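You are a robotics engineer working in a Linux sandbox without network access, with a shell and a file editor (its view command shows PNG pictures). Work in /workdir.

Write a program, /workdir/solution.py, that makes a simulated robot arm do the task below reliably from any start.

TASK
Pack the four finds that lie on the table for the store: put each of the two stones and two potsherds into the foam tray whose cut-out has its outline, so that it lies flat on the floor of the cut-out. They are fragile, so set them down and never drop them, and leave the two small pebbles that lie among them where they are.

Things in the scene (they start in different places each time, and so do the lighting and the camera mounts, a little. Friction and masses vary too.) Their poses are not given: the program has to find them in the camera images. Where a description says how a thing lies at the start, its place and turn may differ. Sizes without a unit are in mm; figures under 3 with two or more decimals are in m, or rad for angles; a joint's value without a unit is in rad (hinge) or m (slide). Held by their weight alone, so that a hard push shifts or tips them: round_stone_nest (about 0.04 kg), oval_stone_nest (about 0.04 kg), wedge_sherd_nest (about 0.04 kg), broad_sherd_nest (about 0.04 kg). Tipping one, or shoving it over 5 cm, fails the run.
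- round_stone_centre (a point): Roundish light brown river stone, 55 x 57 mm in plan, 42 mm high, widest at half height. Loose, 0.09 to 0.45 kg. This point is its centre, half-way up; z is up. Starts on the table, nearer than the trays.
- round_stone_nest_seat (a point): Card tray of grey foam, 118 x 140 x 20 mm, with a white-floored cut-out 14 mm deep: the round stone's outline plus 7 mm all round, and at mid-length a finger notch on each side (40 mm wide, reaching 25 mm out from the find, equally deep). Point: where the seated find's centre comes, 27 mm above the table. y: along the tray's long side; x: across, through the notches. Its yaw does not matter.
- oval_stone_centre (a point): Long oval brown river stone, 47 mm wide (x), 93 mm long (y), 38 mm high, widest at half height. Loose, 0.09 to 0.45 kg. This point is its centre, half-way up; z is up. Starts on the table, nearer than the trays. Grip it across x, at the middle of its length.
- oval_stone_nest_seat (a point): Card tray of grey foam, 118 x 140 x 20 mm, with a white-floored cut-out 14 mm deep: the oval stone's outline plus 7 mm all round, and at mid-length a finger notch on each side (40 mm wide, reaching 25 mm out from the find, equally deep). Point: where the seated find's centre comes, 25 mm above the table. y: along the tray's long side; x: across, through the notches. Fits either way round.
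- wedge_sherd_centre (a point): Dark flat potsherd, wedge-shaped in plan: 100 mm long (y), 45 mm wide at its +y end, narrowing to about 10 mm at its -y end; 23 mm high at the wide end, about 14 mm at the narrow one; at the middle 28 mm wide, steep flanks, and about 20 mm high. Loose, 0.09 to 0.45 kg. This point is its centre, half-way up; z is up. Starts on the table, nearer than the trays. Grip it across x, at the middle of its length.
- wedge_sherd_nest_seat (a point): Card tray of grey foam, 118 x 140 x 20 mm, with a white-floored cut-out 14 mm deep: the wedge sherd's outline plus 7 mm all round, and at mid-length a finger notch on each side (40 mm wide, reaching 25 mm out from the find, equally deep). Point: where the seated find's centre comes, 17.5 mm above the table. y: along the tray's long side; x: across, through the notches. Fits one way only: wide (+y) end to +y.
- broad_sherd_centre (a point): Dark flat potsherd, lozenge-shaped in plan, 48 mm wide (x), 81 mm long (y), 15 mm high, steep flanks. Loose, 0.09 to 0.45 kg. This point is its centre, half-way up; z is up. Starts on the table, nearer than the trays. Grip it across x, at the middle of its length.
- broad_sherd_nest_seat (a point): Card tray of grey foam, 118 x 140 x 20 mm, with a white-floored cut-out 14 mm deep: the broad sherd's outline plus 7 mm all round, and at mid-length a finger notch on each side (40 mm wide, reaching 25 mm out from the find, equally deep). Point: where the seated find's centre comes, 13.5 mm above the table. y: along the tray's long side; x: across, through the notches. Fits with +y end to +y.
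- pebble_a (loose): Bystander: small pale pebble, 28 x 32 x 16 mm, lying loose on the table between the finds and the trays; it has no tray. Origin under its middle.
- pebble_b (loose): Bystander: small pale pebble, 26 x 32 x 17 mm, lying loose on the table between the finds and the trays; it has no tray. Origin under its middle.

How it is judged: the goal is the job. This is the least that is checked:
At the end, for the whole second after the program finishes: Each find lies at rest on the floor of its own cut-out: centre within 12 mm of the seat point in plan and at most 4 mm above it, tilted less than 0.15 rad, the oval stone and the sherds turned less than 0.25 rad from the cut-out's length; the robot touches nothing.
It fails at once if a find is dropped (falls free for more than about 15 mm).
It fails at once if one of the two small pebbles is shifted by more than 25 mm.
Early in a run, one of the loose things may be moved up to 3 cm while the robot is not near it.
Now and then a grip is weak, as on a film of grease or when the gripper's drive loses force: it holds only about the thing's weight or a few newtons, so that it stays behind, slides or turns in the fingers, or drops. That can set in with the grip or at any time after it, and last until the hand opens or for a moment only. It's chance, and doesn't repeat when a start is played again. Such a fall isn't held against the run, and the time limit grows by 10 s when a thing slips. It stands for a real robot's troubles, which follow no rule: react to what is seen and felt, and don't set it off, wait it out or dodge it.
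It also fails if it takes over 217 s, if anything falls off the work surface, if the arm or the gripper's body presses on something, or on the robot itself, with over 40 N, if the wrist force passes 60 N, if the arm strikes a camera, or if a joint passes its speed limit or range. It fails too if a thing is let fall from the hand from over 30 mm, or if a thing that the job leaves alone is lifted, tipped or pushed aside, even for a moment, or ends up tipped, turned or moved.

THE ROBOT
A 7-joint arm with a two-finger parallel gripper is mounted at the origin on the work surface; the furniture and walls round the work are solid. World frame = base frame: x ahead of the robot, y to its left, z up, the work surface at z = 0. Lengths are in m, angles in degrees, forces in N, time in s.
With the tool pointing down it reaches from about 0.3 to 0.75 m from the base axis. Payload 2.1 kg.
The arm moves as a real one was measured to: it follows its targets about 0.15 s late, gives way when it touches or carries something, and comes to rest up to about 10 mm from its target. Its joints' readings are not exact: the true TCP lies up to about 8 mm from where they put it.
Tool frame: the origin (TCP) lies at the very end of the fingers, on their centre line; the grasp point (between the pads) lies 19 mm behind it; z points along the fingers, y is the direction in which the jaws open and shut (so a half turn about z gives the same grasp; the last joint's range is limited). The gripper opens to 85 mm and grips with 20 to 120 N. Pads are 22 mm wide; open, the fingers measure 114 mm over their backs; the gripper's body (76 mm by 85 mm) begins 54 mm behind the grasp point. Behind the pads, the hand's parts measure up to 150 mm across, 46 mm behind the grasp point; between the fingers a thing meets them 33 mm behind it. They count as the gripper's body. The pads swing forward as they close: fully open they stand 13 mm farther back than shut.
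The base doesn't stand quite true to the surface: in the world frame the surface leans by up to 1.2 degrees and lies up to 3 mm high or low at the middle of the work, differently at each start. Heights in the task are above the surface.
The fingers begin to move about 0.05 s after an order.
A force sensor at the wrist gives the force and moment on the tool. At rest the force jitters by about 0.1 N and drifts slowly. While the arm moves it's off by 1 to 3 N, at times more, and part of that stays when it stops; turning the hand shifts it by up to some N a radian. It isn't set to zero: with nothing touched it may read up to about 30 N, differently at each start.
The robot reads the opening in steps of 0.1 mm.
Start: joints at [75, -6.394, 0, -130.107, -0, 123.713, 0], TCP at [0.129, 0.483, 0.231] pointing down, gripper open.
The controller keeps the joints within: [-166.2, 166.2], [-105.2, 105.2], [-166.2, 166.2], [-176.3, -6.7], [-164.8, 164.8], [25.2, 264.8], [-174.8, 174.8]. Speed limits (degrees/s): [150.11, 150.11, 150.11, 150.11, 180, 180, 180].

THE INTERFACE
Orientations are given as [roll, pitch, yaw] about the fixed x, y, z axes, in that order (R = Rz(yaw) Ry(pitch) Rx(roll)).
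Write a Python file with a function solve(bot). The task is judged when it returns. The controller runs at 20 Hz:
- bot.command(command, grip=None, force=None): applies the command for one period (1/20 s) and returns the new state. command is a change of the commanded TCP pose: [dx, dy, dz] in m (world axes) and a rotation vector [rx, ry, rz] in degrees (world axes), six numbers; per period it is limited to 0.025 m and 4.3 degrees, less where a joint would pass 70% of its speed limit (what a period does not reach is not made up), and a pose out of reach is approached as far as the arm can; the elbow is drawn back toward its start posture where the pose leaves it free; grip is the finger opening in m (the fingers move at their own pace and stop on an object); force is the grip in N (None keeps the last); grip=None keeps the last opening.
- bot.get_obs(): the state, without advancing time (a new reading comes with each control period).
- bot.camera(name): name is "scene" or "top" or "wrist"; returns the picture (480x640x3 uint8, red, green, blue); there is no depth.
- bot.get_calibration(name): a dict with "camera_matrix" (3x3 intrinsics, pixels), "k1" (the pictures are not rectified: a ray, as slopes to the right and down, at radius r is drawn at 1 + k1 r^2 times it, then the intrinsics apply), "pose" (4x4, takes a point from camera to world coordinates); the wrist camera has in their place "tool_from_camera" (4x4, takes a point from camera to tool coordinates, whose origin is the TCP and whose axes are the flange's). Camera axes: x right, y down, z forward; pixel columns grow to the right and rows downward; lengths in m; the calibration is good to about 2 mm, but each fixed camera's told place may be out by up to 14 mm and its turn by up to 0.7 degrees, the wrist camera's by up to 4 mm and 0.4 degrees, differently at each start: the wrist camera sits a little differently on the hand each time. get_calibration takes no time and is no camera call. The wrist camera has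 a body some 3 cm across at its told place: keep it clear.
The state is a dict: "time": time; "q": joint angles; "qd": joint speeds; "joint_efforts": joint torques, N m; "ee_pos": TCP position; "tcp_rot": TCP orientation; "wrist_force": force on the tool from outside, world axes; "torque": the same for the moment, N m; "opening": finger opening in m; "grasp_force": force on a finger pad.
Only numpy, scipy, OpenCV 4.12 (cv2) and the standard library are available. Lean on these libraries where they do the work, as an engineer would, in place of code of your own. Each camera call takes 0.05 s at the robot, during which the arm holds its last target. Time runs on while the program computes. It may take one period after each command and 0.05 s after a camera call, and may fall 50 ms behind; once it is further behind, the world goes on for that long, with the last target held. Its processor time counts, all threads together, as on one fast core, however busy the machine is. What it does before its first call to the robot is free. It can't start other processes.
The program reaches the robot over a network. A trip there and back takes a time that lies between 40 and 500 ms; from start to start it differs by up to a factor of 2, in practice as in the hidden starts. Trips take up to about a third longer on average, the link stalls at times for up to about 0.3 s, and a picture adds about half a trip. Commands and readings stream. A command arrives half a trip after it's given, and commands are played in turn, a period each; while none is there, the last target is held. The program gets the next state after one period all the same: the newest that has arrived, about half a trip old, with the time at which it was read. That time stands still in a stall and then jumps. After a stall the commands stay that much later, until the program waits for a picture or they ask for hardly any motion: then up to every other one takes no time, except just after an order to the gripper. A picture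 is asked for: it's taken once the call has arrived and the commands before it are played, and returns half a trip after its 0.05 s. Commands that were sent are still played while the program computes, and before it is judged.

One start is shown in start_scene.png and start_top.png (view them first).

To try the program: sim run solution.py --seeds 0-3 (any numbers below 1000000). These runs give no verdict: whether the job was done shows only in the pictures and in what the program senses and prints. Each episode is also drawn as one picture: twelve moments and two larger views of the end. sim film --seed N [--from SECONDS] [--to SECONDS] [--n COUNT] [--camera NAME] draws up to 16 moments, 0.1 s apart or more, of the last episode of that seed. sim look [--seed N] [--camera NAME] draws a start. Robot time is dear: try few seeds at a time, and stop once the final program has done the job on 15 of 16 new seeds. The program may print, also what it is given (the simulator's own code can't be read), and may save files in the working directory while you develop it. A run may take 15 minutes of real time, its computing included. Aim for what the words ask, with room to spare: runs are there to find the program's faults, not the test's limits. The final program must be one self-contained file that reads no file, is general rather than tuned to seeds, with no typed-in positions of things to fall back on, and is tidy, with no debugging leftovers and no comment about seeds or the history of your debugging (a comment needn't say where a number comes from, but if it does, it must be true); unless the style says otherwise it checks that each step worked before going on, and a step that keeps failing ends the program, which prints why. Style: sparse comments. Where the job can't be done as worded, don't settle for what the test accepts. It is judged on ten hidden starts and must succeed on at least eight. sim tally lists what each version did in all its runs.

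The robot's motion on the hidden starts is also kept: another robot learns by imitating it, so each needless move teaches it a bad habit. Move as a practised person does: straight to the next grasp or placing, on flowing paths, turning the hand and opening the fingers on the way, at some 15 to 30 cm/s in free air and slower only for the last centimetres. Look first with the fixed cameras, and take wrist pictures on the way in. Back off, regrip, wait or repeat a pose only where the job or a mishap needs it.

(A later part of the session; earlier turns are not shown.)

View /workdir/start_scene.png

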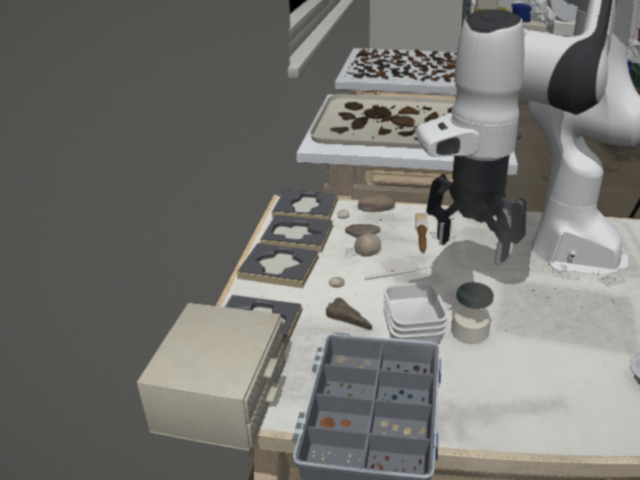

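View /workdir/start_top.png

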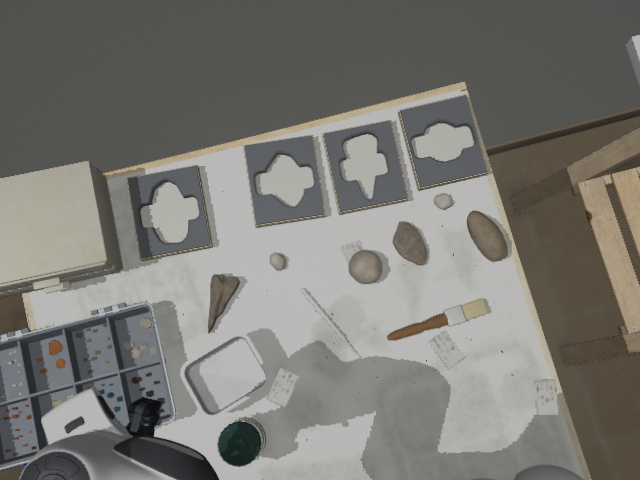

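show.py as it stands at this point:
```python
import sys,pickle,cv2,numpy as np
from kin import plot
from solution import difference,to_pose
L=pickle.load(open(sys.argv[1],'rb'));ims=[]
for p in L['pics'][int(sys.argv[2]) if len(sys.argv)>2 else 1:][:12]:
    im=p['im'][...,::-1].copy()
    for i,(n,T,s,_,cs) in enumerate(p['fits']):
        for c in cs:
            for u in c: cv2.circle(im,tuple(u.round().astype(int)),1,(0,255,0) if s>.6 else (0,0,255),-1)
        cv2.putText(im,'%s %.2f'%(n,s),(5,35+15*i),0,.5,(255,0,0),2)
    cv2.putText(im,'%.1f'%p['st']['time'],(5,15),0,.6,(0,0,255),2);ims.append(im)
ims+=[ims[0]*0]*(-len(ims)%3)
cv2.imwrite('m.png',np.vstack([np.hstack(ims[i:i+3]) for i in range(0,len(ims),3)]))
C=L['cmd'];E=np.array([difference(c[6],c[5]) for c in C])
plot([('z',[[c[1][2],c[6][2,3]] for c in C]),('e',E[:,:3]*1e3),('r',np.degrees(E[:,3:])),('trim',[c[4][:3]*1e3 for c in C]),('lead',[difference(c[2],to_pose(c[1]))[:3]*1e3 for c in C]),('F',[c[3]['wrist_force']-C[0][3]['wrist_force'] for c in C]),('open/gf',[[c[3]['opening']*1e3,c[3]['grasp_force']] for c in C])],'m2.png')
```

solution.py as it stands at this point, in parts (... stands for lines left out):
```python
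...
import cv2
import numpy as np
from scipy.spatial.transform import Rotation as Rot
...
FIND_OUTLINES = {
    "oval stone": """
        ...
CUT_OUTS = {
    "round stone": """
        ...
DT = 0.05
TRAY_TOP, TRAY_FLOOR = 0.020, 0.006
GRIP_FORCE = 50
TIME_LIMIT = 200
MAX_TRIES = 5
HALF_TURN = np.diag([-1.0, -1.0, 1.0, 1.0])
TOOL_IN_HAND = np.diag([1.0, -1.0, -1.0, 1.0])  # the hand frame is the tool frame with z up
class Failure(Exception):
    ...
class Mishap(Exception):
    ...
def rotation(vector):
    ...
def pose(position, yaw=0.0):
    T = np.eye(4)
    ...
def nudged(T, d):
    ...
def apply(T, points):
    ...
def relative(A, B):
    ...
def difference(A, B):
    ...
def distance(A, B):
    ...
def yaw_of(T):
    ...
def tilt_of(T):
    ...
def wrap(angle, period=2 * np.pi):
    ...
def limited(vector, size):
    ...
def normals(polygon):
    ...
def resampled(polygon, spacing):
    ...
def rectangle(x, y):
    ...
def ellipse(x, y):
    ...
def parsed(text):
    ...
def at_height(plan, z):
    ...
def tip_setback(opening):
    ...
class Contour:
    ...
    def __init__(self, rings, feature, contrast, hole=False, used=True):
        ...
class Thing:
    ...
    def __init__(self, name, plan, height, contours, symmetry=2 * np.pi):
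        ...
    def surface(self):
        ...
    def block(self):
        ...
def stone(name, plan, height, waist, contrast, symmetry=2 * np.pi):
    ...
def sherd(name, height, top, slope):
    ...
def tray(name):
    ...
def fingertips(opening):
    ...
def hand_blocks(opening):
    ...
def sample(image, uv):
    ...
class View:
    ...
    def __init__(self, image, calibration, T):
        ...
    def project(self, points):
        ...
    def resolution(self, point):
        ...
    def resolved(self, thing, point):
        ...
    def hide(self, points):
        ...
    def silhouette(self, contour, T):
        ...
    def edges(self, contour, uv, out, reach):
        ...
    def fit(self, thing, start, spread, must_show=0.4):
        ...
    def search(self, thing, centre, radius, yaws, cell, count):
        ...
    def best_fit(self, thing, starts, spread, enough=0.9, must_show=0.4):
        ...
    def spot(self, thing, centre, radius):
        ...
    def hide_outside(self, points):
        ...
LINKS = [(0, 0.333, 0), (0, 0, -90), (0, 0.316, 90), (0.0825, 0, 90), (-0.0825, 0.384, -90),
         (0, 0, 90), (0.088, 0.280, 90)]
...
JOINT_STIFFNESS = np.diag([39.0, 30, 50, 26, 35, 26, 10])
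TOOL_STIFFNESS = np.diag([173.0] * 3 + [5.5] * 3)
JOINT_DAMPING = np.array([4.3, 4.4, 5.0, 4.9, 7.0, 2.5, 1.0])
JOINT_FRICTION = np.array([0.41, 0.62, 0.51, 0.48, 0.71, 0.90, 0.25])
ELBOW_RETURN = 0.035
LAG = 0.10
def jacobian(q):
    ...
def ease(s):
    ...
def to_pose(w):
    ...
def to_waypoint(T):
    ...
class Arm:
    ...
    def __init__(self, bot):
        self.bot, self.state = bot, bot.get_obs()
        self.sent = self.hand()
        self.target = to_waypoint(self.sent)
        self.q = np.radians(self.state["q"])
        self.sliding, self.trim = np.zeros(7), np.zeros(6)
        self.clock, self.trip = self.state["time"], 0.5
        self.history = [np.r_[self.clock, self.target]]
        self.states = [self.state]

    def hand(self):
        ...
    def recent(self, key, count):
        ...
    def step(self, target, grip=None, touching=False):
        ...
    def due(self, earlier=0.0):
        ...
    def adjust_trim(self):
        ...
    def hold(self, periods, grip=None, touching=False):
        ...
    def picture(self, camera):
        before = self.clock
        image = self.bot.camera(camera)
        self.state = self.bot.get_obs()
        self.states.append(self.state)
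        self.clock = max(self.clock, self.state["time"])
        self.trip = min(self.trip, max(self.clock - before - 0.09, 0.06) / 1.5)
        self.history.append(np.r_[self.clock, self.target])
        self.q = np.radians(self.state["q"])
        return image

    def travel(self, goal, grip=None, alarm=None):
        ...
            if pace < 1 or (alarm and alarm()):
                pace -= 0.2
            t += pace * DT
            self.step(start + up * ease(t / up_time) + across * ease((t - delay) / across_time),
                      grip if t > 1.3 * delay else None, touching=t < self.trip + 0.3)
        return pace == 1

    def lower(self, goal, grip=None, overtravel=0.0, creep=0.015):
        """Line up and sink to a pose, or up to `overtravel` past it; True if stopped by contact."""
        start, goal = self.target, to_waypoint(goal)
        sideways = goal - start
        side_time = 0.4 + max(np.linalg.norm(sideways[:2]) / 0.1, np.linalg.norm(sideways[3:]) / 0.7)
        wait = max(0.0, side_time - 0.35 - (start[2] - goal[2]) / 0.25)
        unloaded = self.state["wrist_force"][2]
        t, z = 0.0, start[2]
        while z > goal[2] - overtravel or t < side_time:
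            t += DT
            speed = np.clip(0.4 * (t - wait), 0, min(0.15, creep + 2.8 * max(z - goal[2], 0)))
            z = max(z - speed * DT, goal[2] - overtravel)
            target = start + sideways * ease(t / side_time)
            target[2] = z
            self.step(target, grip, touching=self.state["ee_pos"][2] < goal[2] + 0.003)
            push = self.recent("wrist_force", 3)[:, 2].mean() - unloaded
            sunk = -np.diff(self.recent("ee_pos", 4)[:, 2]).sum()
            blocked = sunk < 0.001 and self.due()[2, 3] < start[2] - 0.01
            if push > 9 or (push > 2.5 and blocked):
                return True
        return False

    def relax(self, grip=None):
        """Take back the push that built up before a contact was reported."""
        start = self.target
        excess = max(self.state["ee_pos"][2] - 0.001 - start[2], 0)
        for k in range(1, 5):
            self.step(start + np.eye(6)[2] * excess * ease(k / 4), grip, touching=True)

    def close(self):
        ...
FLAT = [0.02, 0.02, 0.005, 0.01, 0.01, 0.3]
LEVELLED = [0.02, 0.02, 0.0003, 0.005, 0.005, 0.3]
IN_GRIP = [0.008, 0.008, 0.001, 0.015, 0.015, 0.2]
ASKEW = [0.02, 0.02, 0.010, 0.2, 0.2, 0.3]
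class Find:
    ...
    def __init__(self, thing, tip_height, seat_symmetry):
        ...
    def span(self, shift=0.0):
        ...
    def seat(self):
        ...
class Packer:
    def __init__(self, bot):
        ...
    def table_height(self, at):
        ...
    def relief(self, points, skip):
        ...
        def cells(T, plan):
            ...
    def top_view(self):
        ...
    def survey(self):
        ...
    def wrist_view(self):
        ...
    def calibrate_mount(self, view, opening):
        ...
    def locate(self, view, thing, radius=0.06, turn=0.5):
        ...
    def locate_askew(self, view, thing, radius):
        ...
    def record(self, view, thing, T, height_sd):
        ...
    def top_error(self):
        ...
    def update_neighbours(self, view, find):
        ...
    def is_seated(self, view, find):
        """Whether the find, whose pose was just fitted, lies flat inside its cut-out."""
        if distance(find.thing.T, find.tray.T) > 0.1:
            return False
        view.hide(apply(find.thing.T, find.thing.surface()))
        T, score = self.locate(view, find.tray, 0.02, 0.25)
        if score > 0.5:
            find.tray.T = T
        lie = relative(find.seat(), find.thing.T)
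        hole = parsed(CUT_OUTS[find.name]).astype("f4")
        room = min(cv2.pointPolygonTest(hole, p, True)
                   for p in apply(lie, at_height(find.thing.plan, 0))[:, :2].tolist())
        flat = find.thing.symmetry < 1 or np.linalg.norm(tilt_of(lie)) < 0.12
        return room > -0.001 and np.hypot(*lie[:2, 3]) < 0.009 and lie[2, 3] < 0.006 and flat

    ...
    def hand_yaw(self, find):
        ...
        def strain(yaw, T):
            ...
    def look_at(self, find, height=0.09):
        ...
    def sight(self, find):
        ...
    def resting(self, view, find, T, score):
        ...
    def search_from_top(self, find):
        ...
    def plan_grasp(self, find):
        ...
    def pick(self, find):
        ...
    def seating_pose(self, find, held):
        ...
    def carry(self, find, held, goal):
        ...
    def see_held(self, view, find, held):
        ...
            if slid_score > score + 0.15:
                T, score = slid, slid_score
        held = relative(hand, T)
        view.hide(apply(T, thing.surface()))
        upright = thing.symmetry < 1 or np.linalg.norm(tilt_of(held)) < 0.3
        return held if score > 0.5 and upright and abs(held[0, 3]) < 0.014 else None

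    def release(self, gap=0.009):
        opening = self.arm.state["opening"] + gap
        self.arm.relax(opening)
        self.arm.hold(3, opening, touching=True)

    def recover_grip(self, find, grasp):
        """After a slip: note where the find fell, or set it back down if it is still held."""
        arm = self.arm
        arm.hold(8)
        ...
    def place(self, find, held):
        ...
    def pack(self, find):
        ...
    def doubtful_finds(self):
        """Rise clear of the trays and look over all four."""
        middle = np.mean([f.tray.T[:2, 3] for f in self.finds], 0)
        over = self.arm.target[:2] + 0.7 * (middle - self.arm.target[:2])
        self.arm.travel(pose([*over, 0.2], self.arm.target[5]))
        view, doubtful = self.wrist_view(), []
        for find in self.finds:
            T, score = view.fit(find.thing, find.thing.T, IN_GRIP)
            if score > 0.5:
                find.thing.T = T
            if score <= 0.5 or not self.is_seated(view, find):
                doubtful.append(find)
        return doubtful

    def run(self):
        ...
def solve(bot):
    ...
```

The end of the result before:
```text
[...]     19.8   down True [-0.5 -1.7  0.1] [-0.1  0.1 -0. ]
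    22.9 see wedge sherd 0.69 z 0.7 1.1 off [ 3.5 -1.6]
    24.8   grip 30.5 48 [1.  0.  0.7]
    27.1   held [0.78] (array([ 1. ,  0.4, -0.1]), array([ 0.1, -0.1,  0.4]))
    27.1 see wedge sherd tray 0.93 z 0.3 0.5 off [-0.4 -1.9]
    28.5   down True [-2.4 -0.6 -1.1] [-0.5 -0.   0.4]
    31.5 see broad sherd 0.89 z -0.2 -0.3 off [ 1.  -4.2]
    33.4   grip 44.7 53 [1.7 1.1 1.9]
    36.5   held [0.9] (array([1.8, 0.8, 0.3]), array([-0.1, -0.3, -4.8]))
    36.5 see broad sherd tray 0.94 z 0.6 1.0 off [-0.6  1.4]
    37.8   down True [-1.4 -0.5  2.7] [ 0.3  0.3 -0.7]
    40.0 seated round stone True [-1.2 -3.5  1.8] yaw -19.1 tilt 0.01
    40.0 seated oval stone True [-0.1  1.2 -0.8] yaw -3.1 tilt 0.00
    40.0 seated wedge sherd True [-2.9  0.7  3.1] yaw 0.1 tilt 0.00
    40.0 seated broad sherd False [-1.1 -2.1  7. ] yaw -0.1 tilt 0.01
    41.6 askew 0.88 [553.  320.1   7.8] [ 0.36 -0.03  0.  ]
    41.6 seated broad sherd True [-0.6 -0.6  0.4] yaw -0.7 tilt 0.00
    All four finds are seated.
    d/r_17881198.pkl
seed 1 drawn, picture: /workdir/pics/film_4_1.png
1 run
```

```bash
cd /workdir; python3 show.py d/r_17881198.pkl
```

View /workdir/m.png

View /workdir/m2.png

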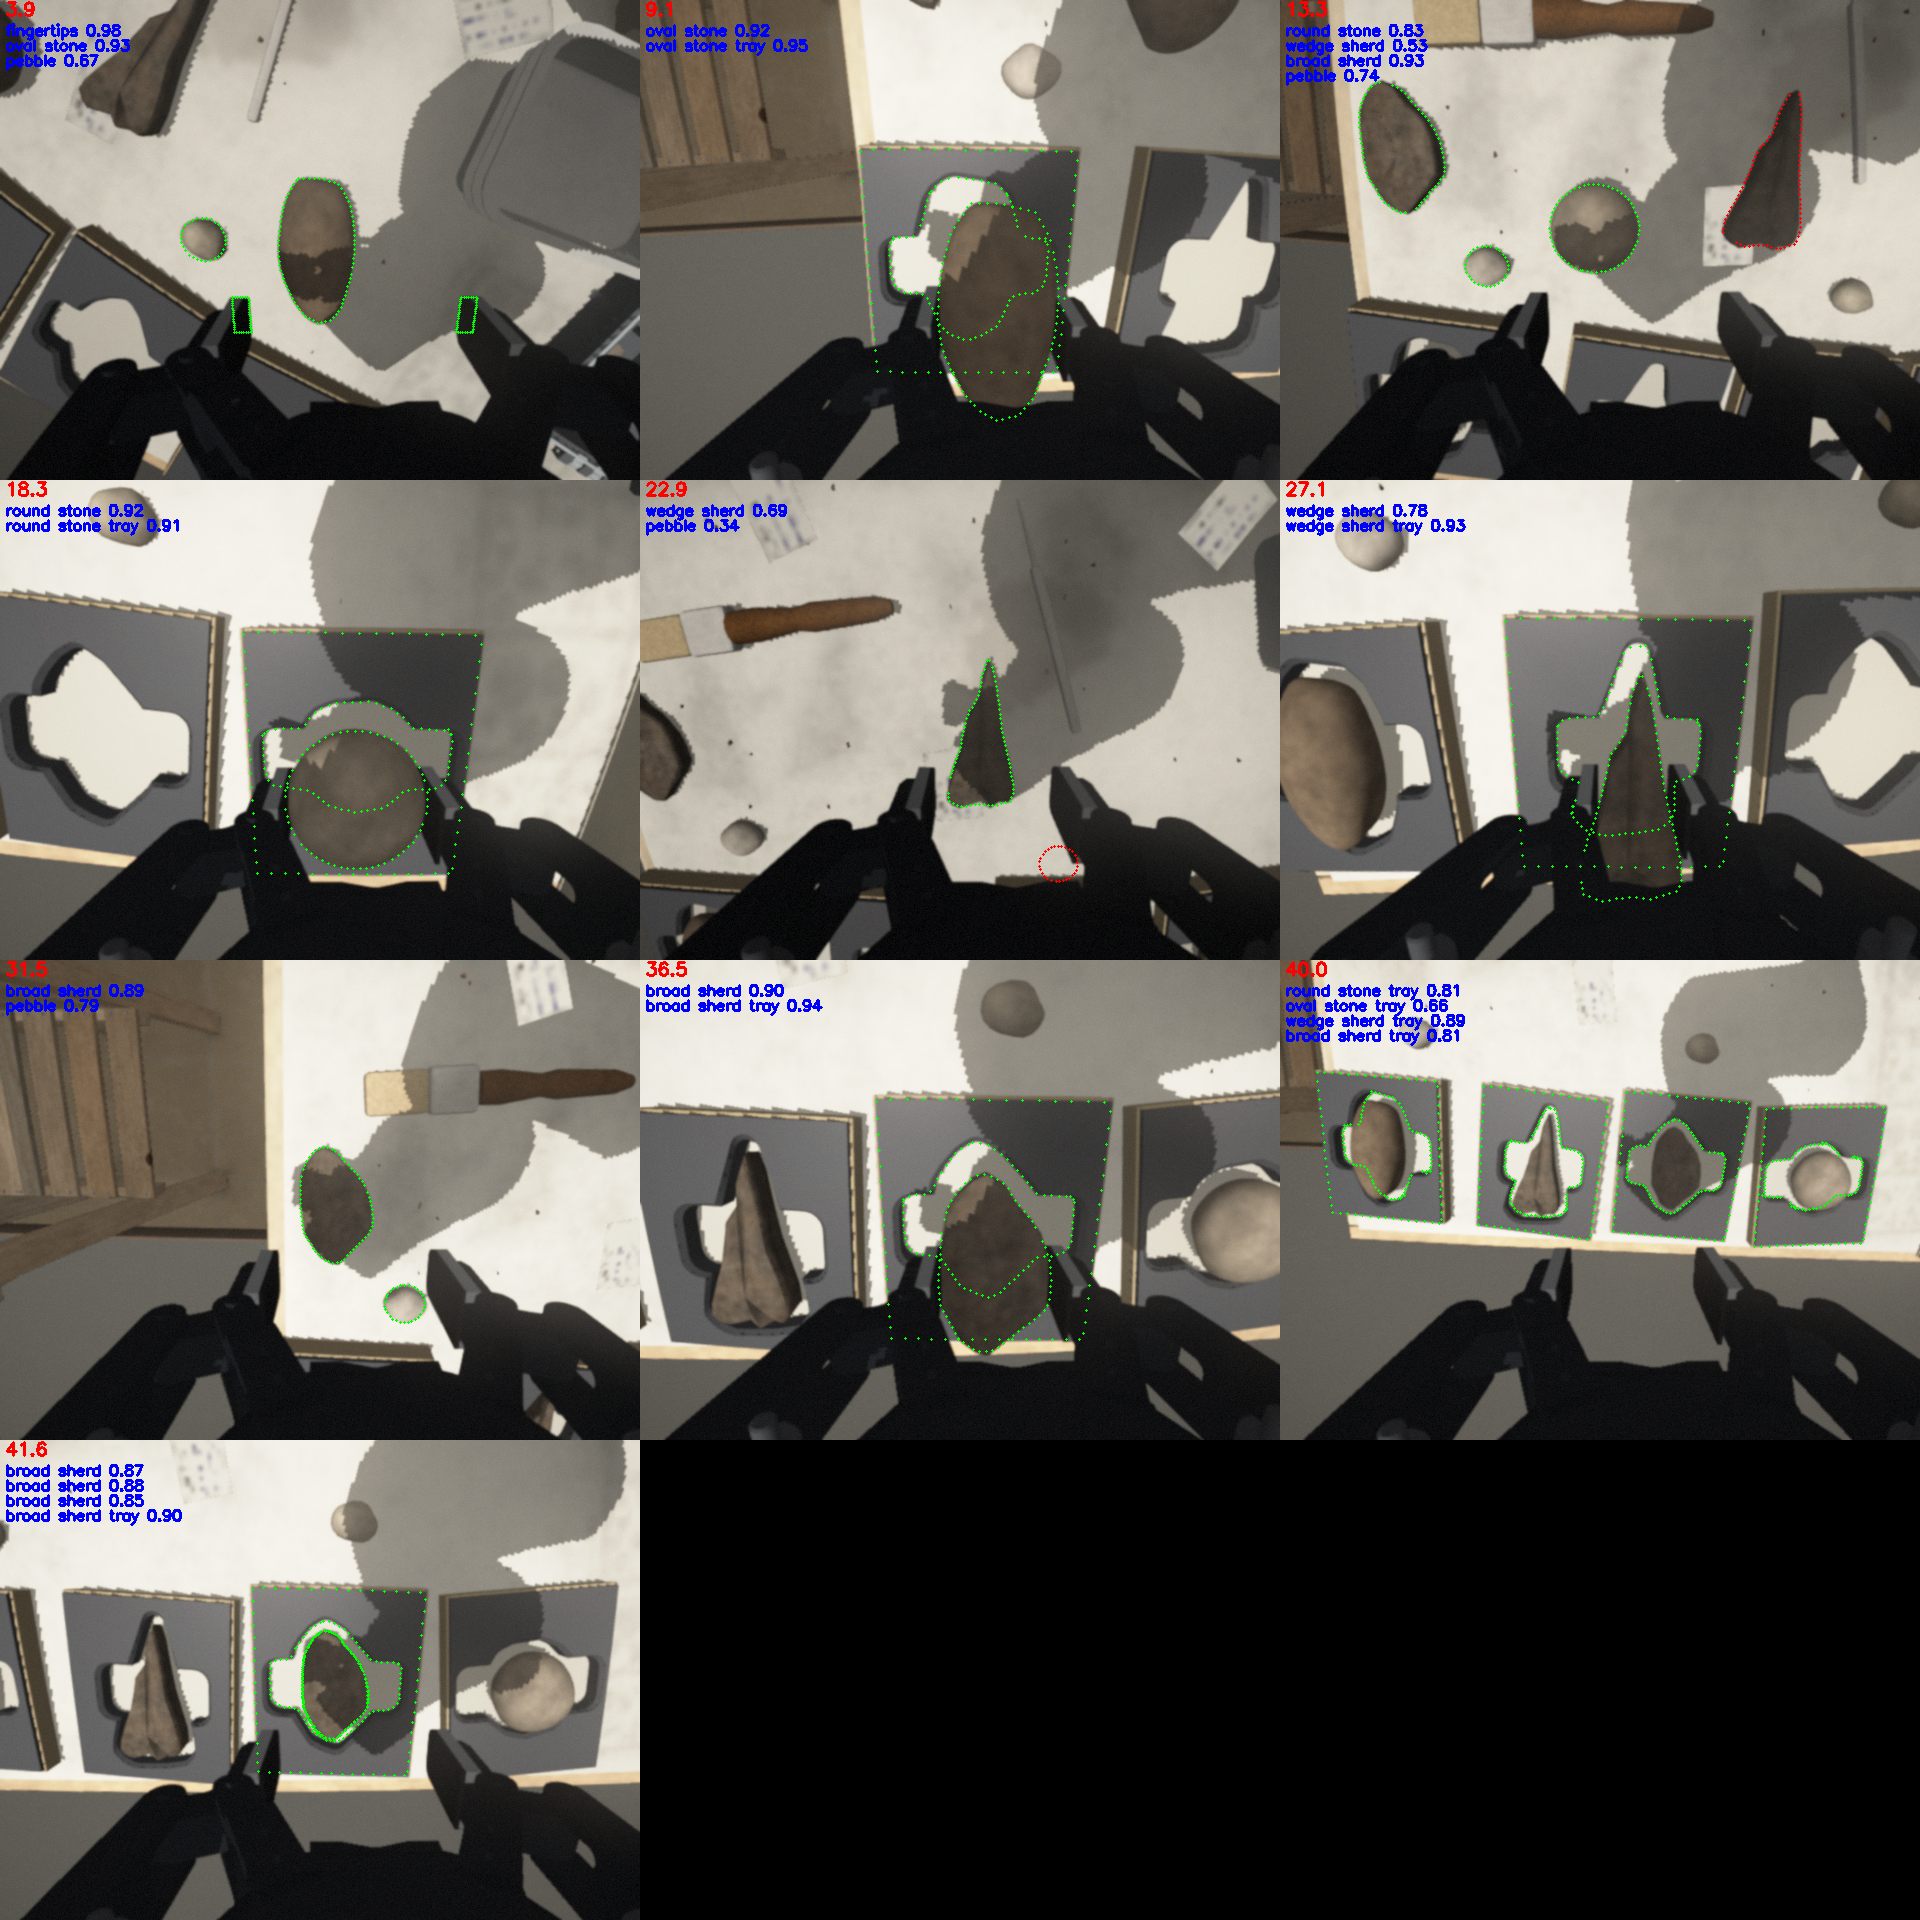

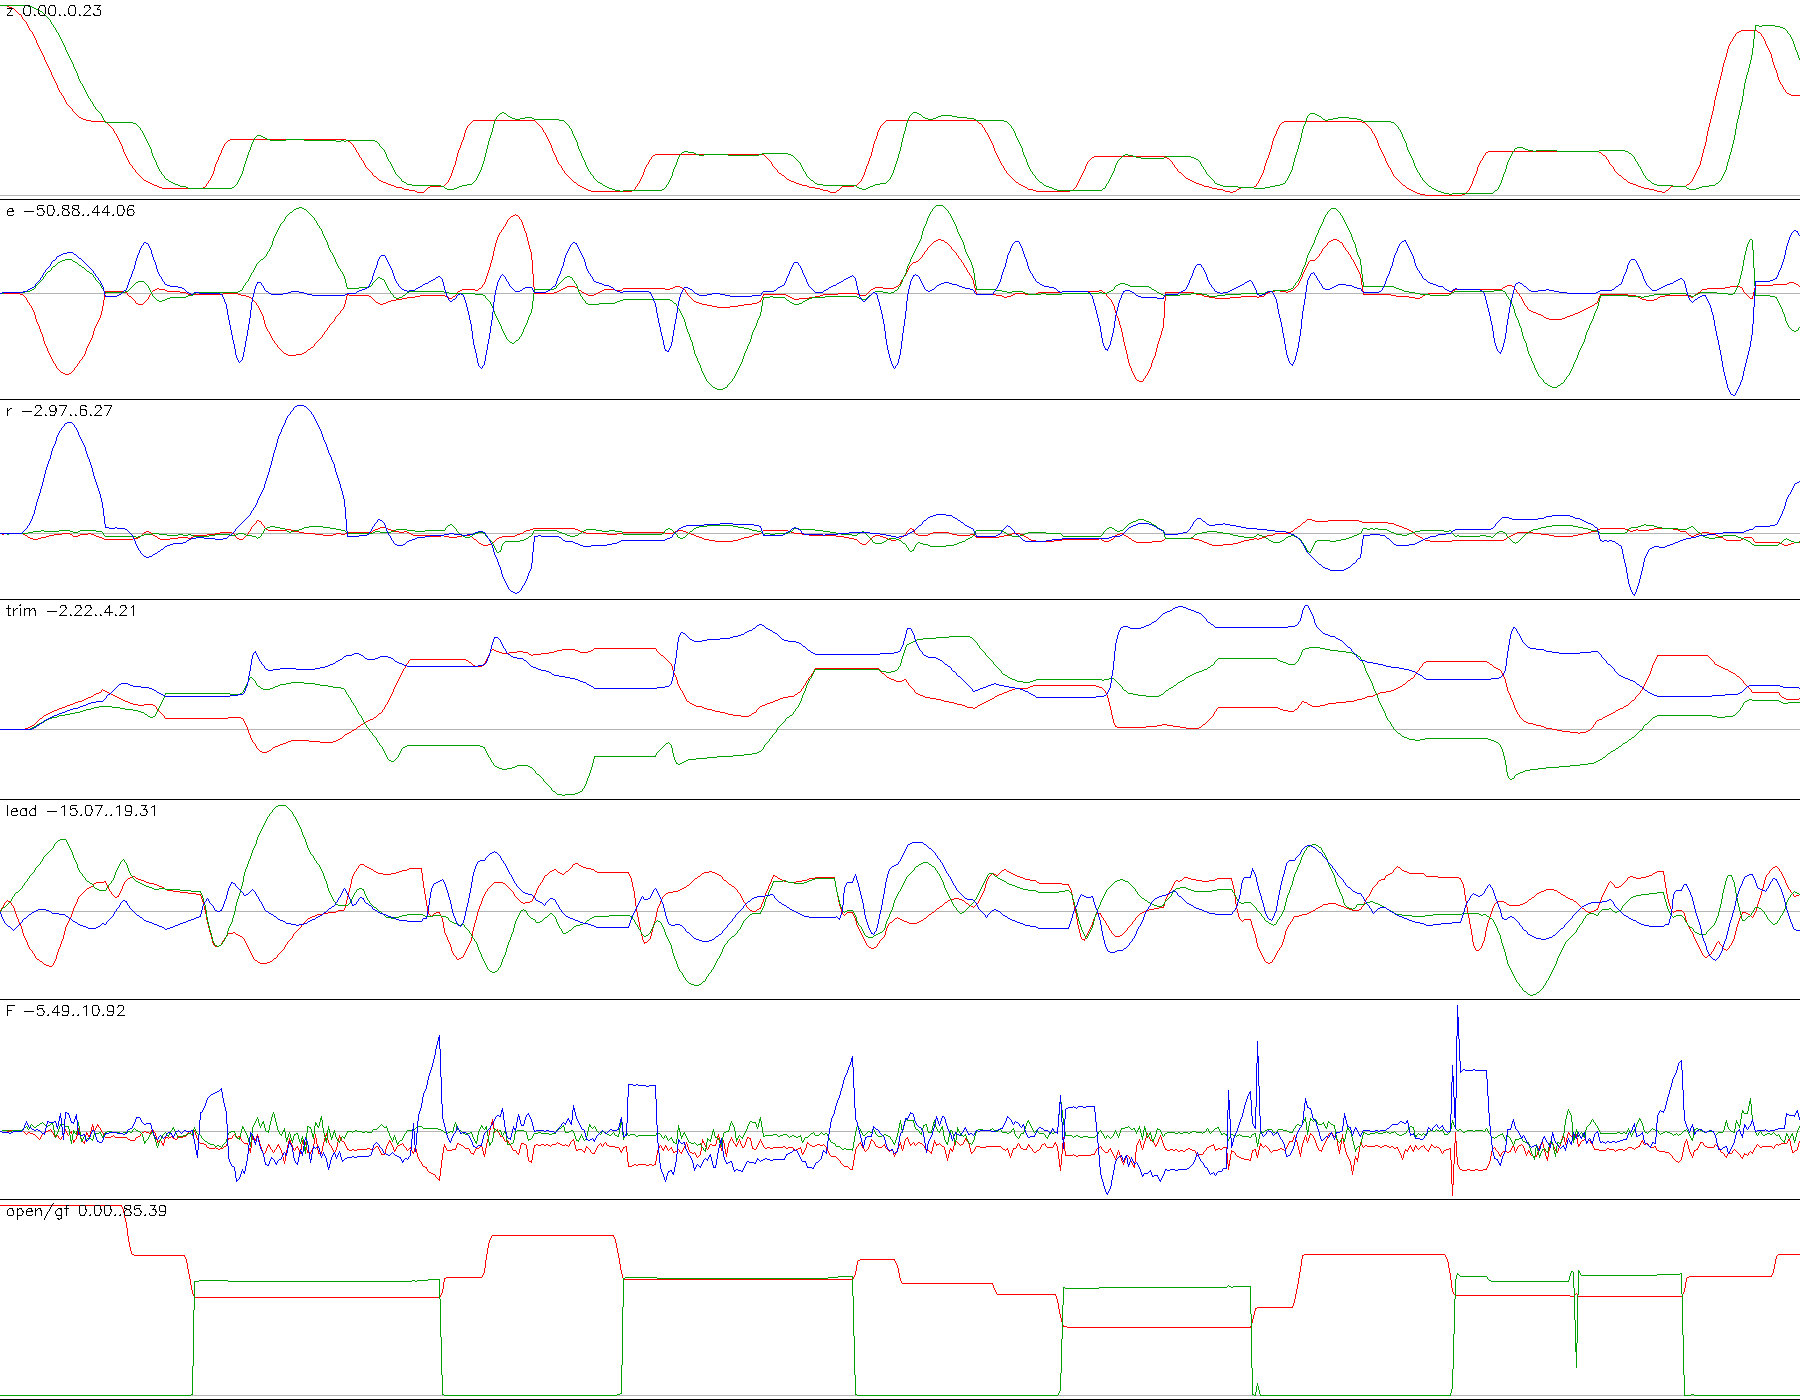

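```bash
cd /workdir; cat > ed.py <<'E'
class Ed:
    def __init__(s,f='solution.py'): s.f=f;s.s=open(f).read()
    def r(s,a,b):
        assert s.s.count(a)==1,(s.s.count(a),a); s.s=s.s.replace(a,b)
    def between(s,a,b,new):
        i=s.s.index(a);j=s.s.index(b,i);s.s=s.s[:i]+new+s.s[j:]
    def save(s):
        open(s.f,'w').write(s.s);open('dbg.py','w').write(s.s+open('hook.txt').read())
E
python3 - <<'E'
from ed import *
e=Ed()
e.r('''self.clock, self.trip = self.state["time"], 0.5''','''self.clock, self.trip, self.trips = self.state["time"], 0.4, []''')
e.r('''        self.trip = min(self.trip, max(self.clock - before - 0.09, 0.06) / 1.5)
''','''        if camera == "wrist":
            self.trips.append((self.clock - before) / 1.5)
            self.trip = min(self.trips)
''')
e.r("for k in range(1, 5):\n            self.step(start + np.eye(6)[2] * excess * ease(k / 4), grip, touching=True)","for k in range(1, 5):\n            self.step(start + np.eye(6)[2] * excess * ease(k / 3), touching=True)")
e.r("def relax(self, grip=None)","def relax(self)")
e.r("""gap=0.009):
        opening = self.arm.state["opening"] + gap
        self.arm.relax(opening)
        self.arm.hold(3, opening, touching=True)""","""gap=0.011):
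        self.arm.relax()
        self.arm.hold(3, self.arm.state["opening"] + gap, touching=True)""")
e.r("creep=0.015","creep=0.013")
e.r('''        T, score = self.locate(view, find.tray, 0.02, 0.25)
        if score > 0.5:
            find.tray.T = T
''','''        T, score = view.fit(find.tray, find.tray.T, LEVELLED)
        if score < 0.6:
            T, score = self.locate(view, find.tray, 0.04)
        if score > 0.5:
            find.tray.T = T
''')
e.r("view.fit(find.thing, find.thing.T, IN_GRIP)","view.fit(find.thing, find.thing.T, LEVELLED)")
e.save()
E
sim run dbg.py --seeds 2,6,24,26 || sim run dbg.py --seeds 2-5
```

```text
seed 2: ran (54.27 s, 1.38 s of it while the program computed)
  peaks (forces smoothed over 0.04 s; joint_speed as a share of its limit): {'wrist_N': 10.61, 'joint_speed': 0.35}
  printed:
    0.4 survey trip 0.40 [0.85, 0.89, 0.91, 0.97, 0.85, 0.82, 0.73, 0.75, 0.68, 0.61]
    4.8 mount True [-1.6  0.1 -1.1]
    4.8 see oval stone 0.95 z 0.6 0.5 off [-5.5  0. ]
    6.8   grip 43.8 51 [0.7 0.3 0.9]
    9.6   held [0.88] (array([-0.7,  0.3,  0.5]), array([-0. , -0.3,  1. ]))
    9.6 see oval stone tray 0.86 z 5.5 5.3 off [-1.6 -0.5]
    10.8   down True [-0.9 -2.5  2.9] [0.  0.1 0.4]
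    14.6 see round stone 0.70 z -3.8 -1.1 off [ 3.  -3.4]
    16.6   grip 52.1 53 [ 0.8 -0.2  1.2]
    19.3   held [0.7, 0.84] (array([ 2.3,  0.7, -0.9]), array([ 0.1,  0.2, -7.3]))
    19.3 see round stone tray 0.85 z 2.9 2.9 off [-0.6 -1.5]
    20.8   down True [-1.6 -1.6  0.8] [ 0.1  0.2 -0.4]
    23.4 see wedge sherd 0.86 z -1.2 2.5 off [13.1 26.1]
    25.3   grip 32.3 48 [0.8 0.1 1. ]
    28.1   held [0.86] (array([-3. ,  0.1, -0.1]), array([ 0.2,  0. , -0.9]))
    28.1 see wedge sherd tray 0.92 z 0.4 0.6 off [-2.1  0. ]
    29.7   down True [-1.6 -0.3  0.7] [-0.3  0.   0.2]
    32.6 see broad sherd 0.94 z -4.8 -3.7 off [ 0.5 -2. ]
    34.5   grip 44.7 51 [ 1.  -0.8  1.5]
    36.6   held [0.94] (array([1.1, 0.4, 0.3]), array([-0.1, -0.2, -1.2]))
    36.6 see broad sherd tray 0.84 z -0.6 -0.9 off [-0.7 -3.9]
    38.1   down True [-1.7 -2.8  0. ] [-0.3  0.1 -0.3]
    40.8 seated round stone True [-2.5 -3.9  0.8] yaw 156.9 tilt 0.01
    40.8 seated wedge sherd True [-1.   1.5  0.7] yaw 1.8 tilt 0.00
    40.8 seated broad sherd True [-1.7 -1.8  0. ] yaw -0.5 tilt 0.00
    43.3 askew 0.86 [513.9 445.5  16.4] [-0.27 -0.13  0.  ]
    43.3 seated oval stone False [-1.3 -9.   5.1] yaw -1.0 tilt 0.30
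    45.4   grip 43.5 51 [ 0.4  0.2 -0.4]
    47.1   held [0.88] None
    50.7   down False [  0.3  -3.5 -28.9] [-0.2  0.2 -0.9]
    oval stone: it slipped in the fingers; trying again
    52.6 askew 0.90 [512.4 439.5  12.3] [-0.24 -0.12  0.  ]
    52.6 seated oval stone True [-2.1 -4.5 -0.7] yaw -1.4 tilt 0.00
    All four finds are seated.
    d/r_18086426.pkl
seed 6: ran (44.95 s, 1.31 s of it while the program computed)
  peaks (forces smoothed over 0.04 s; joint_speed as a share of its limit): {'wrist_N': 13.88, 'joint_speed': 0.43}
  printed:
    0.5 survey trip 0.40 [0.89, 0.95, 0.87, 0.97, 0.97, 0.97, 0.96, 0.95, 0.65, 0.73]
    4.2 mount True [ 1.5 -0.5 -4.6]
    4.2 see oval stone 0.91 z 6.0 5.1 off [6.1 9.8]
    6.3   grip 43.8 51 [-0.7  1.   0.8]
    8.7   held [0.9] (array([-0.7,  0.7,  0.3]), array([-0. , -0.3,  1. ]))
    8.7 see oval stone tray 0.93 z 2.9 3.1 off [-1.8 -0.9]
    10.0   down True [-2.3 -2.   5.9] [-0.2  0.1 -0.1]
    12.0 askew 0.92 [568.3 195.2   9.9] [-0.2  -0.02  0.  ]
    12.0 seated oval stone True [-3.2  4.2  0.1] yaw -4.0 tilt 0.00
    14.5 see round stone 0.76 z 2.7 2.8 off [-1.7 -7. ]
    16.5   grip 51.9 53 [ 0.6 -0.6  1.7]
    20.0   held [0.92] (array([0.9, 0.1, 0.2]), array([ 0. , -0.1,  1.1]))
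    20.0 see round stone tray 0.87 z 2.8 2.9 off [20.7  8.3]
    21.6   down True [-1.5 -1.4  1.8] [-0.   0.2 -0.1]
    24.4 see wedge sherd 0.86 z 1.6 3.0 off [1.8 0.5]
    26.4   grip 31.4 51 [-0.7  1.9  1.1]
    28.7   held [0.94] (array([-2. ,  0.8, -0.1]), array([ 0.1, -0. ,  0.2]))
    28.7 see wedge sherd tray 0.93 z 6.0 5.2 off [ 3.9 -5. ]
    30.4   down True [-0.5 -1.9 -1.8] [-0.1  0.1  0.2]
    34.0 see broad sherd 0.94 z 1.6 2.8 off [ 1.3 -2.5]
    36.1   grip 44.6 55 [0.3 1.4 1.2]
    38.6   held [0.92] (array([ 0.9,  0.6, -0.3]), array([-0.1,  0.1, -1.4]))
    38.6 see broad sherd tray 0.94 z 1.6 1.6 off [-3.4 -2. ]
    40.3   down True [-2.1  0.4 -0.4] [-0.2  0.1 -0.1]
    43.2 seated round stone True [-1.5 -3.2  1.8] yaw -15.1 tilt 0.01
    43.2 seated oval stone True [-3.   4.5  0.2] yaw -3.6 tilt 0.00
    43.2 seated wedge sherd True [-1.7 -0.4 -1.3] yaw -4.6 tilt 0.00
    43.2 seated broad sherd True [ 0.4  1.9 -0.4] yaw -1.4 tilt 0.00
    All four finds are seated.
    d/r_18072234.pkl
seed 24: ran (54.98 s, 1.31 s of it while the program computed)
  peaks (forces smoothed over 0.04 s; joint_speed as a share of its limit): {'wrist_N': 10.04, 'joint_speed': 0.4}
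  printed:
    0.4 survey trip 0.40 [0.87, 0.97, 0.9, 0.95, 0.97, 0.95, 0.94, 0.98, 0.85, 0.71]
    3.5 mount True [ 4.7  3.8 -0.5]
    3.5 see round stone 0.69 z 2.2 1.8 off [ 17. -12.]
    5.5   grip 52.4 53 [-0.5  0.5  0.9]
    8.1   held [0.76] (array([-0.4,  0.8,  0.2]), array([ 0. , -0.1, -0. ]))
    8.1 see round stone tray 0.95 z 2.2 2.1 off [ 2.8 -4.2]
    9.5   down True [-1.9 -0.3  0.7] [-0.   0.1  0.2]
    12.3 see oval stone 0.94 z -1.3 0.4 off [ 1.3 -8.1]
    14.3   grip 43.8 52 [ 0.9 -0.4  0.6]
    15.4   ALARM 0.0
    oval stone: it slipped in the fingers; trying again
    17.4 askew 0.95 [468.5 -25.7  -0.6] [-0.28  0.05  0.  ]
    19.6   grip 43.8 52 [ 3.3 -0.8 -2.1]
    21.8   held [0.9] (array([1.5, 0.3, 0.6]), array([0. , 0.5, 2.3]))
    21.8 see oval stone tray 0.86 z 1.4 1.3 off [-5.1 -8.7]
    22.9   down True [-1.8  1.2  6.2] [-0.1  0.   0.1]
    25.1 askew 0.93 [619.4  33.5  12.5] [-0.28 -0.13  0.  ]
    25.1 seated oval stone False [-1.1  2.8  5.2] yaw 4.5 tilt 0.31
    27.2   grip 43.5 52 [ 0.2 -0.3  2.1]
    28.9   held [0.94] None
    32.5   down False [ -2.1  -2.3 -26.3] [ 0.1 -0.4 -0.3]
    oval stone: it slipped in the fingers; trying again
    34.3 askew 0.89 [618.5  28.6  11.2] [-0.29 -0.15  0.  ]
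    34.3 seated oval stone True [-3.   6.2  0. ] yaw 4.2 tilt 0.00
    36.4 see wedge sherd 0.87 z -3.0 0.2 off [-1.3  1.7]
    38.4   grip 30.1 48 [1.2 1.4 1.9]
    41.5   held [0.85] (array([ 2. ,  0. , -0.1]), array([ 0.2, -0. ,  0.1]))
    41.5 see wedge sherd tray 0.94 z 7.1 6.5 off [-1.3  1.9]
    42.8   down True [-1.  -1.1  3.1] [-0.1  0.   0.1]
    45.7 see broad sherd 0.93 z -1.1 1.4 off [ 2.7 -4.5]
    47.6   grip 44.7 51 [ 1.8 -0.1  0.9]
    49.8   held [0.95] (array([ 0. ,  0.5, -0.9]), array([-0.1,  0.3, -1.6]))
    49.8 see broad sherd tray 0.93 z 4.7 4.5 off [-3.4 -1.8]
    51.2   down True [-0.3 -0.7  1. ] [-0.2  0.1  0.2]
    53.4 seated round stone True [-0.7  2.6  0.8] yaw 169.8 tilt 0.00
    53.4 seated oval stone True [-1.9  6.4 -1.9] yaw -0.3 tilt 0.00
    53.4 seated wedge sherd True [-0.  -4.3  3.1] yaw 0.2 tilt 0.00
    53.4 seated broad sherd True [-1.1 -1.6  1. ] yaw 0.7 tilt 0.01
    All four finds are seated.
    d/r_18104806.pkl
seed 26: ran (70.48 s, 2.08 s of it while the program computed)
  peaks (forces smoothed over 0.04 s; joint_speed as a share of its limit): {'wrist_N': 19.71, 'joint_speed': 0.4}
  printed:
    0.5 survey trip 0.40 [0.86, 0.95, 0.91, 0.97, 0.94, 0.96, 0.95, 0.98, 0.71, 0.7]
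    4.3 mount True [-3.6  2.5  1.7]
    4.3 see round stone 0.78 z 3.3 2.8 off [20.  -2.4]
    6.5   grip 53.3 53 [-0.8  1.1  0.7]
    7.8   ALARM 0.3
    round stone: it slipped in the fingers; trying again
    10.1 askew 0.88 [432.  198.1  16.7] [ 0.41  0.24 -0.  ]
    12.5   grip 49.7 52 [ 2.8 -0.1  0.4]
    14.8   held [0.77] (array([-4.2, -1.5, -0.4]), array([ 0.1,  0.2, 16.5]))
    14.8 see round stone tray 0.89 z 2.8 2.8 off [-2.2 -3.4]
    16.2   down True [-1.1  0.9 11.5] [ 0.1  0.  -0. ]
    17.6   held [0.75] (array([ 0.4, -0.2, -0.3]), array([ 0.1,  0.1, -2.5]))
    17.6 see round stone tray 0.91 z 5.6 4.3 off [-6.  -1.2]
    18.9   down True [ 1.4 -3.   9.6] [-0.  -0.2 -0.4]
    20.4   held [0.73] (array([ 0.3,  0.4, -0.3]), array([0.1, 0.1, 0.7]))
    20.4 see round stone tray 0.91 z 6.1 4.9 off [-5.  -0.9]
    21.7   down True [2.5 0.2 8.5] [-0.1 -0.3  0.2]
    25.4   down False [ -0.8   1.5 -23.8] [0.1 0.2 0.1]
    round stone: it slipped in the fingers; trying again
    27.4 askew 0.88 [430.7 197.7  20.1] [ 0.49  0.24 -0.  ]
    29.6   grip 50.8 53 [ 3.7 -1.3 -1.7]
    31.9   held [0.82] (array([ 3.2, -1.6, -0.3]), array([0.1, 0.2, 1.6]))
    33.3   held [0.87] (array([-0.2, -0.1, -0.1]), array([0.1, 0. , 1.5]))
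    34.6   held [0.88] (array([-0., -0.,  0.]), array([ 0. ,  0. , -0.1]))
    39.1   down False [  0.8   0.7 -25.1] [-0.2 -0.1  0.2]
    round stone: it slipped in the fingers; trying again
    41.1 askew 0.91 [437.1 196.   19.9] [ 0.5  0.2 -0. ]
    43.4   grip 50.9 52 [ 3.2 -2.1 -1.8]
    45.7   held [0.81] (array([ 2.4, -1.4, -0.3]), array([0.2, 0.2, 3. ]))
    47.0   held [0.87] (array([ 0.5,  0. , -0.3]), array([ 0.1,  0.1, -1.7]))
    48.3   held [0.86] (array([-0.2,  0. , -0.1]), array([0.1, 0. , 1.3]))
    52.7   down False [  1.    0.3 -25. ] [-0.3 -0.1  0.4]
    round stone: it slipped in the fingers; trying again
    54.8 askew 0.90 [444.3 192.3  15.7] [ 0.42  0.11 -0.  ]
    57.1   grip 51.2 52 [ 4.  -1.   0.6]
    59.4   held [0.79] (array([ 5.1, -0.3, -0.1]), array([ 0.1, -0.1, -4.7]))
    60.7   held [0.86] (array([ 0.2,  0.1, -0. ]), array([ 0.1, -0. , -1.3]))
    62.0   held [0.86] (array([ 0.1,  0. , -0. ]), array([ 0.1, -0. , -0.4]))
    66.6   down False [  0.5   1.  -24.8] [-0.2 -0.1  0.3]
    round stone: it slipped in the fingers; trying again
    68.6 askew 0.93 [446.3 192.7  20.2] [ 0.51  0.19 -0.  ]
    Stopping: the round stone is still not seated after 5 tries
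    d/r_18165203.pkl
seed 2 drawn, picture: /workdir/pics/film_8_2.png
seed 6 drawn, picture: /workdir/pics/film_8_6.png
seed 24 drawn, picture: /workdir/pics/film_8_24.png
seed 26 drawn, picture: /workdir/pics/film_8_26.png
4 run
```

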